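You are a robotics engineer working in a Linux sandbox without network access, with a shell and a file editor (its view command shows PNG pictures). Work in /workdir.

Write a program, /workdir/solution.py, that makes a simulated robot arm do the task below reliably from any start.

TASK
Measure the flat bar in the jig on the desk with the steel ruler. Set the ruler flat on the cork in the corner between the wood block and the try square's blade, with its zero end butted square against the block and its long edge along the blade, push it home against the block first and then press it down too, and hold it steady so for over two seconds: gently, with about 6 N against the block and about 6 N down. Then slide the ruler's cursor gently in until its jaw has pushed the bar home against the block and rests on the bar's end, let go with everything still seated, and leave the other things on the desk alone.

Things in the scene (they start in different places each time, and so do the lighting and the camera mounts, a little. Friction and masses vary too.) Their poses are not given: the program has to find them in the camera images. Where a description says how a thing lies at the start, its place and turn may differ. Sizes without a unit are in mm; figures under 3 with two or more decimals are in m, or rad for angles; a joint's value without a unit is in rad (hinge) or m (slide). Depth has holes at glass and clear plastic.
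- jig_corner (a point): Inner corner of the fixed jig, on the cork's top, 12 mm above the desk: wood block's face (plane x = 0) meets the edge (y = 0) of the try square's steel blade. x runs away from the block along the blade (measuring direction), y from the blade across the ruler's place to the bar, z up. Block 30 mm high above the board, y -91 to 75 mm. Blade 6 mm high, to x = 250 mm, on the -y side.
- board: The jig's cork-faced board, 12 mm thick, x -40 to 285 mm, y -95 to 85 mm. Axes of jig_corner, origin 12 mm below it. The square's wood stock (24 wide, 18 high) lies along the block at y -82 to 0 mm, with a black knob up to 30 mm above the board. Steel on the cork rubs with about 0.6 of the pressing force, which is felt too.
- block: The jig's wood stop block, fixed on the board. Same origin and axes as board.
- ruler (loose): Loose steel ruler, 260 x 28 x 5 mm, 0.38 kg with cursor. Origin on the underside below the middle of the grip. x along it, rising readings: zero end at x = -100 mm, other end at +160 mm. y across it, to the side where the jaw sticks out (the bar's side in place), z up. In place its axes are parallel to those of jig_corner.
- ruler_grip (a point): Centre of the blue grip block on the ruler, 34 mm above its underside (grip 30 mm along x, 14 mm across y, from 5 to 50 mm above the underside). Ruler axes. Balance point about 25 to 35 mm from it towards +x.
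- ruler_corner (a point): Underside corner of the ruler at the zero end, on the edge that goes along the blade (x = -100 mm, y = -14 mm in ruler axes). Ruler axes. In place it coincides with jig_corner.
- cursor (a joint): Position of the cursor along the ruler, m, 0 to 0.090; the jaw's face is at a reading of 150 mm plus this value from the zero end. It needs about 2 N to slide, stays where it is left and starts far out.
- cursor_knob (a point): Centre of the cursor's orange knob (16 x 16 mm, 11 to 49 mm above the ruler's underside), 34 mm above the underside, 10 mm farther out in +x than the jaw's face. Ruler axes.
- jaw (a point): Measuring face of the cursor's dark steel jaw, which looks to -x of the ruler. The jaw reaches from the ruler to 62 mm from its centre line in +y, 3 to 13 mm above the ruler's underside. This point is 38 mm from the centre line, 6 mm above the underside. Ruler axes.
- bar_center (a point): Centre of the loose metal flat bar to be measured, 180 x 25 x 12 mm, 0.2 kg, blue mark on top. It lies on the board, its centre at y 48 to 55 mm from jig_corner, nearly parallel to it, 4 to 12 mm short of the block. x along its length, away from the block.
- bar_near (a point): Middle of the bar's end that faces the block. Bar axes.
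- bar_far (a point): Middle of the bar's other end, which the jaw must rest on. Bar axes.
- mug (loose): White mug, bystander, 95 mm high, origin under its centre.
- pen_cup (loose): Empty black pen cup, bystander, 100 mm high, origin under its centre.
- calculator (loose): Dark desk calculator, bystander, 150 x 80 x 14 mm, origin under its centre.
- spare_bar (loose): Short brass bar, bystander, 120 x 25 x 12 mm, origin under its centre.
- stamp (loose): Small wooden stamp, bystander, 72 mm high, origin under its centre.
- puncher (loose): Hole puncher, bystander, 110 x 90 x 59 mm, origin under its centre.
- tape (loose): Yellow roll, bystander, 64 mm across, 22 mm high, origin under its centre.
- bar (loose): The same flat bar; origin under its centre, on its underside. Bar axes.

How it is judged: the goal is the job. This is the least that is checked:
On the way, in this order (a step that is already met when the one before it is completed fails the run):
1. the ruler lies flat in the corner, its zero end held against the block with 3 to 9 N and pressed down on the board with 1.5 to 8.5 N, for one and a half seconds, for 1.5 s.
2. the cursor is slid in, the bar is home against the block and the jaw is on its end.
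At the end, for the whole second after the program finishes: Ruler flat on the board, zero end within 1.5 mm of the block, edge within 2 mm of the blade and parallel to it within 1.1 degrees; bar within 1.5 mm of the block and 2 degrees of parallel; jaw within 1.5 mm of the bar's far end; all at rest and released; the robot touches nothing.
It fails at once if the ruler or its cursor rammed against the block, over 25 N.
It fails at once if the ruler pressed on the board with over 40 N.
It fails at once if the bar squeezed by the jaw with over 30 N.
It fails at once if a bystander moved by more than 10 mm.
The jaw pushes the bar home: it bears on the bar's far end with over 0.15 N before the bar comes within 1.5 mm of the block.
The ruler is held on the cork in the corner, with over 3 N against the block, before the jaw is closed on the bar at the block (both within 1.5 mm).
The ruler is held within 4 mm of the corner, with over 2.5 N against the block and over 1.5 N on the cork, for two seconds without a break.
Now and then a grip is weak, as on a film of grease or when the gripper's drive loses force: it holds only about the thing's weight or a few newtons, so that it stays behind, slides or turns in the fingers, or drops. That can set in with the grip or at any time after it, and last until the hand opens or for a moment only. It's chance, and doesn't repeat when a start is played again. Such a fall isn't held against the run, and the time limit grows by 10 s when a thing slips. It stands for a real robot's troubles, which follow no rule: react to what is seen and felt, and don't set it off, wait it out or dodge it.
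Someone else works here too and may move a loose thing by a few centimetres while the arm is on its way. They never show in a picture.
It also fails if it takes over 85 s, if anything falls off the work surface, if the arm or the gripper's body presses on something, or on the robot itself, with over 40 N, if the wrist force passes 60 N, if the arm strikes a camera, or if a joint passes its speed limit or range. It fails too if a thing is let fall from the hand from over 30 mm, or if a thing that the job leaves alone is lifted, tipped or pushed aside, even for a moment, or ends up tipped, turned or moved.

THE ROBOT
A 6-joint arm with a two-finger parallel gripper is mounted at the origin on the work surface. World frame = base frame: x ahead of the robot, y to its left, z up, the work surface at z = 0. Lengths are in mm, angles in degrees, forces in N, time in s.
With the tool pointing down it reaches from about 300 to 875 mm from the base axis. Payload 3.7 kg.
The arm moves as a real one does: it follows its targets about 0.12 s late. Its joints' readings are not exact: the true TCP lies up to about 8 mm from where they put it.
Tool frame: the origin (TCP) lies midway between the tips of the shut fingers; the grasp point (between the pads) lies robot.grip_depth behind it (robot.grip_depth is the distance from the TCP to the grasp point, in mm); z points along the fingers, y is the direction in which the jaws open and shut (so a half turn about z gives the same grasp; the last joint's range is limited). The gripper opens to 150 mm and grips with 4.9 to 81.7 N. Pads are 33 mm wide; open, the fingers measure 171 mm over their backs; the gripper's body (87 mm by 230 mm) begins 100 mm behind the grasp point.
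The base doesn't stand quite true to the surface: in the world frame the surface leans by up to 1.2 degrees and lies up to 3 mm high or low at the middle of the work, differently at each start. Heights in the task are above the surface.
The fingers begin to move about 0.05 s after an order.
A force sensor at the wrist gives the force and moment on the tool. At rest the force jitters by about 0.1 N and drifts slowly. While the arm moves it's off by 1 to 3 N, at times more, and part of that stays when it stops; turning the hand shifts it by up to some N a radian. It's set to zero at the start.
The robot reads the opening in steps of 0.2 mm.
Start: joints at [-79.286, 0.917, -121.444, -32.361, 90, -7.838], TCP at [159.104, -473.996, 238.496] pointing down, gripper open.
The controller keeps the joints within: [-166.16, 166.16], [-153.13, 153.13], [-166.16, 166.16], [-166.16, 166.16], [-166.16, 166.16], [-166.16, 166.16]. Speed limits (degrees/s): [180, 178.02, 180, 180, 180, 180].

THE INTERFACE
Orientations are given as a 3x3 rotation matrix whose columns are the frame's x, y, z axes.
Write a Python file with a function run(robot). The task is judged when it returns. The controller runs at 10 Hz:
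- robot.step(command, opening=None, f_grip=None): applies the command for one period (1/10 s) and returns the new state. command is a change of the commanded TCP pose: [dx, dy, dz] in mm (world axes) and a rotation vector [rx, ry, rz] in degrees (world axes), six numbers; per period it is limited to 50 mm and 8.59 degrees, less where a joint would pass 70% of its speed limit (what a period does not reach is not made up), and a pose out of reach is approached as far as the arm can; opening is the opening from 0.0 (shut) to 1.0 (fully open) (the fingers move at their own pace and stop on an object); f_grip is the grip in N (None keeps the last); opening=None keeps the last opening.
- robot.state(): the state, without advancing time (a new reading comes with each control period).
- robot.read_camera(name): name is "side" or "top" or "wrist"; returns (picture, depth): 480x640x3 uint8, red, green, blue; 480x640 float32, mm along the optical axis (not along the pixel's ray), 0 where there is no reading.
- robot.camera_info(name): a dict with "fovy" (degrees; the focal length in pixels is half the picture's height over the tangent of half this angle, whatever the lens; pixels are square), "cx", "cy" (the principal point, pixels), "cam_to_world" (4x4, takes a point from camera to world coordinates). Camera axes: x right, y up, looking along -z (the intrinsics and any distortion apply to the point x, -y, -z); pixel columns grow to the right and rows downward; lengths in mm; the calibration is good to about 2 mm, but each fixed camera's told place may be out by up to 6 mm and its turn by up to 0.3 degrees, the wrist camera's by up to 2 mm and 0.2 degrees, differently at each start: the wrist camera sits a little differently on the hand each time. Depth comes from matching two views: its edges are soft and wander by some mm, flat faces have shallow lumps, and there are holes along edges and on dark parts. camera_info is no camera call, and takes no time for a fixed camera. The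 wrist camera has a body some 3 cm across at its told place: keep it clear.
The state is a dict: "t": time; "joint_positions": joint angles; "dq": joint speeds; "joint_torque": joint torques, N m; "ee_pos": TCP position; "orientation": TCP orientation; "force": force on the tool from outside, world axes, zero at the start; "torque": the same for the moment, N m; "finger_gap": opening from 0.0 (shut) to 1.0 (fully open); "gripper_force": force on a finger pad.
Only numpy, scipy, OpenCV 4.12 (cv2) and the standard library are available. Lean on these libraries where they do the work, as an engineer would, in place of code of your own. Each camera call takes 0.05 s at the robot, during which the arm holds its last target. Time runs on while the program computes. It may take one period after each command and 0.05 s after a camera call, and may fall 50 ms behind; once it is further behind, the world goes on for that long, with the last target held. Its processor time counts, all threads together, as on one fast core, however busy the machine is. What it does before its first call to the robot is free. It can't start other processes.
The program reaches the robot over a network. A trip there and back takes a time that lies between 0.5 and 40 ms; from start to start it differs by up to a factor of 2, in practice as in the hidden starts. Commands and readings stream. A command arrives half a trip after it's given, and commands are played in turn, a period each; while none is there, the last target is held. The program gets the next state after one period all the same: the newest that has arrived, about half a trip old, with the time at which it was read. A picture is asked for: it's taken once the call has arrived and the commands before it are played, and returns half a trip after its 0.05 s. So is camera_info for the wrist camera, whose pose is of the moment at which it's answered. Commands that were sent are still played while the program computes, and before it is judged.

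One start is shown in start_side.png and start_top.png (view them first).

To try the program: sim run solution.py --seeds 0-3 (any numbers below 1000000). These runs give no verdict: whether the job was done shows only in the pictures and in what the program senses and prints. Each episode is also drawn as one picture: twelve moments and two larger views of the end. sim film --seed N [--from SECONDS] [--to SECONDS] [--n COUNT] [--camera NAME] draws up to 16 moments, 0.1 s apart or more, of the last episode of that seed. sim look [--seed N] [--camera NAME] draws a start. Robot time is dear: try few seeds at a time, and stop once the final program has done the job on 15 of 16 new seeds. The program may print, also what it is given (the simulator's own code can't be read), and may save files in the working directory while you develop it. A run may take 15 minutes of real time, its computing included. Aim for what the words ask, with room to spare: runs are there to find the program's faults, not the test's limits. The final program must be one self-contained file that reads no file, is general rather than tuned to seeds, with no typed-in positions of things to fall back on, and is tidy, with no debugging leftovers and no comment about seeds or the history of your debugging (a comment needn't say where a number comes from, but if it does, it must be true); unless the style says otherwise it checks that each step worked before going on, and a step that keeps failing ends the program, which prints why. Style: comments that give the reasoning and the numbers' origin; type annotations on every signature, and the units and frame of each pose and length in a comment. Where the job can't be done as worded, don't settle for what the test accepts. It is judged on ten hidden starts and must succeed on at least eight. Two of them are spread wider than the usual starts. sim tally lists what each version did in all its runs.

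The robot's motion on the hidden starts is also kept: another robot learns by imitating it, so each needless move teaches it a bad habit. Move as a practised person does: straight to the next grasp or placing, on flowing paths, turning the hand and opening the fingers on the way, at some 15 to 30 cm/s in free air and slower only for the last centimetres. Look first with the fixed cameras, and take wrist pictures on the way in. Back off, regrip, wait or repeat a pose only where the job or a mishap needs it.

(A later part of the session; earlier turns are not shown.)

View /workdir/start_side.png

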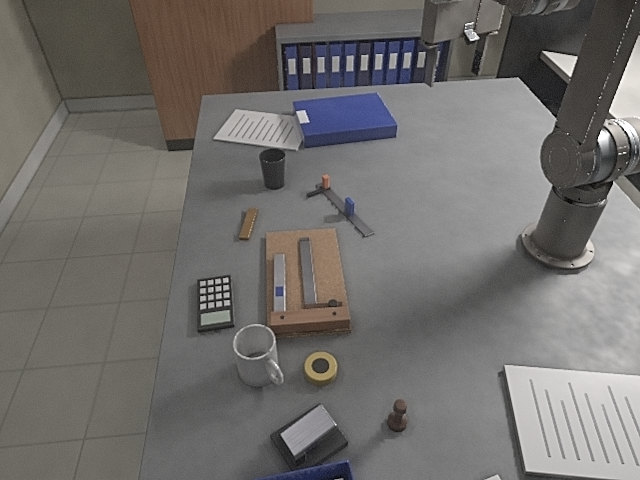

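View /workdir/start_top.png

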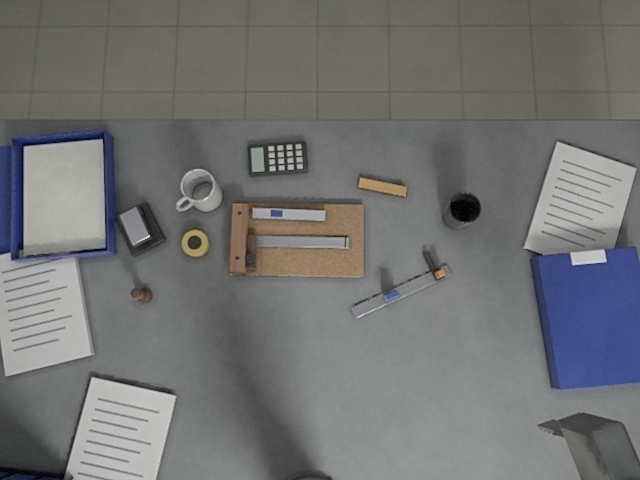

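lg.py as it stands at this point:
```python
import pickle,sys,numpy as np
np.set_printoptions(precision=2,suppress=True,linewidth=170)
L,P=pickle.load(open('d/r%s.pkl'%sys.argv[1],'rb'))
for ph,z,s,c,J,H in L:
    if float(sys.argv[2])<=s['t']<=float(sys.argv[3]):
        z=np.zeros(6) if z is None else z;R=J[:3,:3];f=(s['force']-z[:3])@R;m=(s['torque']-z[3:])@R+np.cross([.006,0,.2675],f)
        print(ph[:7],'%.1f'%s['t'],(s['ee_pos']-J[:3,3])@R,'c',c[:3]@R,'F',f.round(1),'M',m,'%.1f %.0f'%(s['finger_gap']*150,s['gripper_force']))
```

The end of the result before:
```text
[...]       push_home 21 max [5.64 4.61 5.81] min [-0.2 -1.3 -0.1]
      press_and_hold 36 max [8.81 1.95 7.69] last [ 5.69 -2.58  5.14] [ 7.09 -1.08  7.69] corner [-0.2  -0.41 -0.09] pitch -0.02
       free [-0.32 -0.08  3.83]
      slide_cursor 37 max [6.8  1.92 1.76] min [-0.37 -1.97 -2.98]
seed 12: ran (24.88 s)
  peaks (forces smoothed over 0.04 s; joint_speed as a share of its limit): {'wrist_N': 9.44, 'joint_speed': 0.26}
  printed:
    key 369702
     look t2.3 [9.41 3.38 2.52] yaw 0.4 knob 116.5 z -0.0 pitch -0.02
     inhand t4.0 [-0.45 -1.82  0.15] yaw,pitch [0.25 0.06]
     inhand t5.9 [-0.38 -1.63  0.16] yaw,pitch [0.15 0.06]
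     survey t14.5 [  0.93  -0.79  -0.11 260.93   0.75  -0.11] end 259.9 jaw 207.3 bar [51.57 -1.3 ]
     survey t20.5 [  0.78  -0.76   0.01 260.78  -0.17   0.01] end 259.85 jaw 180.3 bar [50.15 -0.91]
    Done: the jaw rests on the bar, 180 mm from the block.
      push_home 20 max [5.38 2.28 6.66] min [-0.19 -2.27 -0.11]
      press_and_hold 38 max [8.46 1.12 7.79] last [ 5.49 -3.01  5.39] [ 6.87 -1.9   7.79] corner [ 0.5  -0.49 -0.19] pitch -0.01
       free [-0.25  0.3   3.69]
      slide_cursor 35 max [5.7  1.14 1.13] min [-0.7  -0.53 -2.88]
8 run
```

```bash
cd /workdir; python3 lg.py 406733 16.3 20.4; python3 lg.py 421679 4.4 9.6
```

```bash
cd /workdir; sim film --seed 10 --from 4.5 --to 9 --n 12 --camera side; cp $(ls -t pics/* | head -1) a.png
```

View /workdir/a.png

```text
slide_c 16.3 [207.57  11.07  21.87] c [ 7.13 -0.01  0.08] F [-0.4  0.5  0.4] M [-0.11 -0.11  0.01] 34.0 0
slide_c 16.4 [214.8   11.37  22.28] c [ 2.71 -0.    0.03] F [-0.5 -0.5 -1. ] M [ 0.15 -0.16  0.01] 34.0 0
slide_c 16.5 [219.18  11.5   22.34] c [0. 0. 0.] F [-0.3 -0.5 -0.1] M [ 0.15 -0.11  0.01] 33.4 0
slide_c 16.6 [220.4   11.44  22.21] c [0. 0. 0.] F [-0.4  0.2  0. ] M [-0.06 -0.1   0.01] 20.3 0
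slide_c 16.7 [220.45  11.47  22.21] c [0. 0. 0.] F [-0.9 -0.1  1.5] M [-0.13 -0.15 -0.  ] 15.8 15
slide_c 16.8 [220.46  11.47  22.21] c [0. 0. 0.] F [-0.6 -0.4  1.4] M [-0.07 -0.07 -0.  ] 15.8 15
slide_c 16.9 [220.45  11.47  22.21] c [-1.5 -0.  -0. ] F [-1.  -0.4  1.6] M [-0.04 -0.17 -0.01] 15.8 15
slide_c 17.0 [220.41  11.47  22.21] c [-3. -0.  0.] F [ 0.9 -0.2  1.5] M [-0.04 -0.08  0.03] 15.8 15
slide_c 17.1 [218.81  11.61  22.18] c [-4.29 -0.    0.  ] F [ 1.3 -1.6  6.1] M [-0.21 -0.14  0.07] 15.8 15
slide_c 17.2 [215.13  11.79  22.13] c [-3.56 -0.    0.07] F [ 1.8 -4.3 11.8] M [ 0.11 -0.    0.07] 15.8 15
slide_c 17.3 [211.28  11.91  22.12] c [-2.96 -0.07  0.19] F [ 1.6 -4.1 12.4] M [-0.01 -0.07  0.07] 15.8 15
slide_c 17.4 [207.94  11.87  22.14] c [-2.45 -0.06  0.21] F [ 1.8 -0.8  8.2] M [-0.19  0.    0.08] 15.8 15
slide_c 17.5 [205.15  11.83  22.17] c [-2.04  0.    0.12] F [1.9 0.5 3.9] M [0.06 0.08 0.08] 15.8 15
slide_c 17.6 [202.66  11.69  22.19] c [-1.69  0.    0.02] F [1.7 1.2 2.8] M [0.   0.   0.04] 15.8 15
slide_c 17.7 [200.52  11.34  22.21] c [-1.4  0.  -0. ] F [2.7 2.7 0. ] M [-0.05  0.   -0.01] 15.8 15
slide_c 17.8 [198.75  11.28  22.25] c [-1.17  0.   -0.  ] F [ 1.9  4.3 -3.2] M [-0.08 -0.05  0.  ] 15.8 15
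slide_c 17.9 [197.4   11.26  22.35] c [-0.97  0.04 -0.03] F [ 2.8  4.  -2.8] M [0.02 0.19 0.02] 15.8 15
slide_c 18.0 [196.3   11.27  22.46] c [-0.8   0.03 -0.02] F [ 2.2  4.3 -3.1] M [-0.07  0.01  0.02] 15.8 15
slide_c 18.1 [195.38  11.27  22.5 ] c [-0.67  0.04 -0.02] F [ 2.3  4.  -3.2] M [-0.02  0.    0.02] 15.8 15
slide_c 18.2 [194.64  11.28  22.52] c [-0.55  0.03 -0.03] F [ 2.6  4.  -3.1] M [-0.06  0.09  0.03] 15.8 15
slide_c 18.3 [194.03  11.3   22.52] c [-0.46  0.03 -0.02] F [ 1.9  3.6 -2.8] M [-0.08 -0.11  0.02] 15.8 15
slide_c 18.4 [193.52  11.3   22.51] c [-0.38  0.02 -0.02] F [ 2.7  3.4 -2.8] M [-0.11  0.11  0.02] 15.8 15
slide_c 18.5 [193.11  11.32  22.5 ] c [-0.32  0.01 -0.02] F [ 2.3  2.6 -2.2] M [-0.02 -0.    0.02] 15.8 15
slide_c 18.6 [192.76  11.32  22.49] c [-0.26 -0.   -0.  ] F [ 2.4  2.9 -2.3] M [-0.15  0.02  0.02] 15.8 15
slide_c 18.7 [192.47  11.33  22.48] c [-0.25  0.   -0.01] F [ 2.7  2.4 -2.2] M [-0.06  0.11  0.02] 15.8 15
slide_c 18.8 [192.21  11.34  22.48] c [-0.25 -0.   -0.  ] F [ 2.3  2.5 -2.4] M [-0.12  0.    0.01] 15.8 15
slide_c 18.9 [191.93  11.34  22.47] c [-0.25 -0.   -0.01] F [ 2.3  2.1 -2.1] M [-0.05  0.01  0.03] 15.8 15
slide_c 19.0 [191.68  11.34  22.47] c [-0.25  0.   -0.  ] F [ 2.4  1.8 -1.9] M [-0.03  0.03  0.01] 15.8 15
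slide_c 19.1 [191.43  11.35  22.46] c [-0.25  0.    0.  ] F [ 2.5  1.7 -1.9] M [-0.05  0.06  0.01] 15.8 15
slide_c 19.2 [191.18  11.35  22.45] c [-0.25  0.    0.  ] F [ 1.9  1.9 -2.4] M [-0.13 -0.11  0.03] 15.8 15
slide_c 19.3 [190.92  11.35  22.44] c [-0.25  0.   -0.01] F [ 2.5  1.7 -2.4] M [-0.1   0.08  0.03] 15.8 15
slide_c 19.4 [190.67  11.36  22.44] c [-0.25  0.   -0.01] F [ 2.4  1.2 -1.8] M [-0.02  0.04  0.01] 15.8 15
slide_c 19.5 [190.41  11.36  22.43] c [-0.25  0.    0.  ] F [ 2.5  1.4 -2.4] M [-0.08  0.05  0.02] 15.8 15
slide_c 19.6 [190.16  11.37  22.43] c [-0.25  0.   -0.01] F [ 2.2  0.9 -1.7] M [ 0.02 -0.04  0.01] 15.8 15
slide_c 19.7 [189.92  11.38  22.43] c [-0.25  0.    0.  ] F [ 2.1  0.9 -2.2] M [-0.   -0.05  0.01] 15.8 15
slide_c 19.8 [189.67  11.37  22.42] c [-0.25  0.   -0.  ] F [ 2.1  0.7 -1.9] M [ 0.02 -0.06  0.01] 15.8 15
slide_c 19.9 [189.5   11.37  22.42] c [-0.25  0.    0.  ] F [ 3.6  0.5 -2.2] M [-0.04 -0.05 -0.01] 15.8 15
slide_c 20.0 [189.48  11.38  22.44] c [-0.25 -0.   -0.  ] F [ 4.3  0.6 -2.6] M [-0.04 -0.03 -0.01] 15.8 15
slide_c 20.1 [189.45  11.39  22.46] c [-0.25  0.   -0.01] F [ 5.6  0.7 -2.8] M [-0.04  0.09 -0.01] 15.8 15
slide_c 20.2 [189.43  11.38  22.48] c [-0.25  0.   -0.02] F [ 6.3  0.5 -2.6] M [-0.02  0.12 -0.01] 15.8 15
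measure 20.3 [188.98  11.47  22.5 ] c [0. 0. 0.] F [-0.1 -0.   0.7] M [0.   0.01 0.01] 16.5 0
carry_r 4.4 [429.78  23.23  25.68] c [-3.98 -0.22  7.67] F [ 0.6 -0.5 -3.5] M [ 0.08  0.23 -0.01] 13.7 70
carry_r 4.6 [426.54  25.19  42.04] c [-8.28 -0.45  3.19] F [ 1.4  0.9 -2.9] M [-0.21  0.39  0.02] 13.7 70
carry_r 4.7 [421.74  24.68  43.17] c [-13.77  -0.75   0.07] F [ 2.  -0.4 -4.5] M [0.08 0.54 0.  ] 13.7 70
carry_r 4.8 [411.06  23.9   44.06] c [-19.1   -1.04  -0.  ] F [ 1.1  0.3 -3. ] M [-0.09  0.31  0.01] 13.7 70
carry_r 4.9 [394.66  22.49  43.79] c [-23.69  -1.29  -0.  ] F [-0.4 -1.8 -3.3] M [ 0.46 -0.08 -0.  ] 13.7 70
carry_r 5.0 [373.68  21.46  43.82] c [-24.3   -1.33  -0.  ] F [ 1.1 -1.1 -2.4] M [ 0.34  0.18 -0.03] 13.7 55
carry_r 5.1 [349.81  20.21  43.84] c [-24.41  -1.3   -0.  ] F [ 1.3  0.2 -4.6] M [-0.    0.32 -0.01] 13.7 55
carry_r 5.2 [325.38  18.89  43.84] c [-24.86  -1.18  -0.  ] F [-1.1 -1.7 -3.8] M [ 0.48 -0.32 -0.02] 13.7 55
carry_r 5.3 [300.71  17.64  43.84] c [-25.37  -1.01  -0.  ] F [ 1.4  1.2 -2.5] M [-0.3   0.35 -0.  ] 13.7 55
carry_r 5.4 [275.63  16.44  43.81] c [-25.9  -0.8  -0. ] F [-0.3  2.1 -4.3] M [-0.53 -0.09 -0.01] 13.7 55
carry_r 5.5 [250.05  15.49  44.41] c [-26.41  -0.5   -0.  ] F [-1.3  1.4 -4.1] M [-0.35 -0.33 -0.01] 13.7 55
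carry_r 5.6 [223.96  15.12  44.98] c [-25.82  -0.11  -0.  ] F [-1.4 -0.4 -2.9] M [ 0.11 -0.35 -0.02] 13.7 55
carry_r 5.7 [198.03  14.91  45.12] c [-20.58   0.     0.  ] F [-0.5  0.4 -2.5] M [-0.1  -0.27 -0.02] 13.7 55
carry_r 5.8 [174.89  14.95  45.27] c [-14.7  -0.   -0. ] F [-0.4 -0.1 -3.1] M [-0.   -0.19 -0.01] 13.7 55
carry_r 5.9 [156.84  14.84  45.27] c [-8.75  0.   -0.  ] F [-1.9 -0.6 -2.2] M [ 0.13 -0.55 -0.02] 13.7 55
carry_r 6.0 [144.88  14.75  45.08] c [-3.03  0.    0.  ] F [-2.  -0.7 -1.8] M [ 0.18 -0.55 -0.01] 13.7 55
lower_i 6.1 [138.98  14.72  44.81] c [0. 0. 0.] F [-0.3 -0.6 -2.4] M [ 0.18 -0.13  0.  ] 13.7 55
lower_i 6.2 [137.5  14.7  44.6] c [0. 0. 0.] F [-0.  -0.  -2.6] M [ 0.03 -0.12 -0.  ] 13.7 55
lower_i 6.3 [137.46  14.77  44.57] c [0. 0. 0.] F [-0.3  0.  -2.7] M [ 0.05 -0.19  0.  ] 13.7 55
lower_i 6.5 [129.75   7.25  43.97] c [ 0.01  1.77 -0.01] F [-0.1 -0.1 -2.6] M [ 0.01 -0.17 -0.02] 13.7 55
lower_i 6.6 [129.42   7.98  43.89] c [ 0.02  3.05 -0.01] F [-0.6 -0.7 -2.5] M [ 0.06 -0.25 -0.06] 13.7 55
lower_i 6.7 [128.75  10.21  43.92] c [ 0.01  1.77 -0.01] F [ 0.1  0.4 -3.3] M [-0.12  0.   -0.04] 13.7 55
put_dow 6.8 [128.51  12.59  43.91] c [0. 0. 0.] F [-0.5 -0.1 -2.7] M [-0.05 -0.16 -0.09] 13.7 55
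put_dow 6.9 [128.69  13.56  43.87] c [0. 0. 0.] F [-0.9 -0.1 -2.4] M [-0.05 -0.22 -0.06] 13.7 55
put_dow 7.0 [128.82  13.63  43.86] c [0. 0. 0.] F [-1.1 -0.2 -2.5] M [ 0.02 -0.23 -0.03] 13.7 55
put_dow 7.1 [128.94  13.67  43.86] c [-0.   0.  -2.5] F [-1.2 -0.1 -2.3] M [ 0.02 -0.25 -0.02] 13.7 55
put_dow 7.2 [129.    13.83  42.82] c [-0.   0.  -2.5] F [-0.6 -0.3 -2.8] M [-0.03 -0.15 -0.08] 13.7 55
put_dow 7.3 [128.98  14.26  40.63] c [-0.   0.  -2.5] F [-0.4  0.1 -2.5] M [-0.04 -0.05 -0.03] 13.7 55
put_dow 7.4 [129.08  13.99  37.78] c [-0.   0.  -2.5] F [-1.3 -0.1 -2.5] M [ 0.04 -0.27 -0.01] 13.7 55
put_dow 7.5 [129.13  13.79  35.12] c [-0.   0.  -2.5] F [-1.4  0.1 -1.9] M [-0.01 -0.29 -0.01] 13.7 55
put_dow 7.6 [129.16  13.75  32.63] c [-0.   0.  -2.5] F [-1.5 -0.2 -2.1] M [ 0.04 -0.33 -0.02] 13.7 55
put_dow 7.7 [129.17  13.76  30.17] c [-0.   0.  -2.5] F [-0.6  0.6 -2.2] M [-0.16 -0.1  -0.02] 13.7 55
put_dow 7.8 [129.13  14.04  28.01] c [-0.   0.  -2.5] F [-0.3 -3.4  5.3] M [ 0.01 -0.18 -0.1 ] 13.7 55
put_dow 7.9 [128.94  14.99  26.69] c [0. 0. 0.] F [ 0.5 -7.5 15.7] M [ 0.1  -0.21 -0.12] 13.9 8
put_dow 8.0 [128.89  15.37  25.96] c [0. 0. 0.] F [-0.7  0.5  2.1] M [-0.14 -0.15 -0.02] 14.3 0
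put_dow 8.1 [129.15  14.47  24.58] c [0. 0. 0.] F [-1.1 -0.3 -0.1] M [ 0.04 -0.28 -0.01] 26.3 0
put_dow 8.2 [129.22  14.16  24.17] c [0. 0. 0.] F [-0.7 -0.1  0. ] M [ 0.02 -0.2  -0.03] 40.7 0
pick_ru 8.3 [129.22  14.17  24.17] c [0. 0. 0.] F [-0.7 -0.   0.2] M [ 0.01 -0.22 -0.02] 43.7 0
pick_ru 8.5 [129.24  14.05  24.18] c [ 0.95  1.14 -0.03] F [-0.7  0.4 -0. ] M [-0.11 -0.22 -0.01] 44.1 0
pick_ru 8.6 [129.73  13.82  23.74] c [ 1.94  2.31 -0.69] F [-0.8 -0.3  0.4] M [ 0.07 -0.22 -0.03] 44.1 0
pick_ru 8.7 [131.13  15.3   23.27] c [ 0.44  0.52 -1.09] F [-0.8 -0.2  0.5] M [ 0.06 -0.24 -0.01] 44.1 0
pick_ru 8.8 [132.32  16.93  22.51] c [0. 0. 0.] F [-0.3  0.3 -0.6] M [-0.05 -0.09 -0.  ] 43.9 0
pick_ru 8.9 [132.72  17.01  21.67] c [0. 0. 0.] F [-0.6 -0.3 -0.3] M [ 0.11 -0.17 -0.02] 31.7 0
pick_ru 9.0 [132.69  17.    21.64] c [0. 0. 0.] F [-1.5 -3.5  1.2] M [ 0.26 -0.3  -0.04] 14.8 1
pick_ru 9.1 [132.79  17.08  21.62] c [0. 0. 0.] F [-0.2  0.2 -2.5] M [-0.07 -0.05 -0.02] 13.7 70
pick_ru 9.2 [132.77  17.15  21.67] c [0. 0. 0.] F [-0.7 -0.1 -3.2] M [-0.02 -0.13 -0.04] 13.7 70
lower_i 9.3 [132.75  17.24  21.74] c [0. 0. 0.] F [-0.3  0.1 -3.5] M [-0.04  0.02 -0.03] 13.7 70
lower_i 9.5 [132.61  17.43  21.91] c [-2.5  -0.85  0.81] F [-0.2  0.1 -3.6] M [-0.05  0.07 -0.02] 13.7 70
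lower_i 9.6 [131.78  17.37  22.08] c [-4.72 -1.54  1.45] F [ 0.1  0.2 -4. ] M [-0.01  0.1  -0.01] 13.7 70
```

```text
picture: /workdir/pics/part_0_10.png
```

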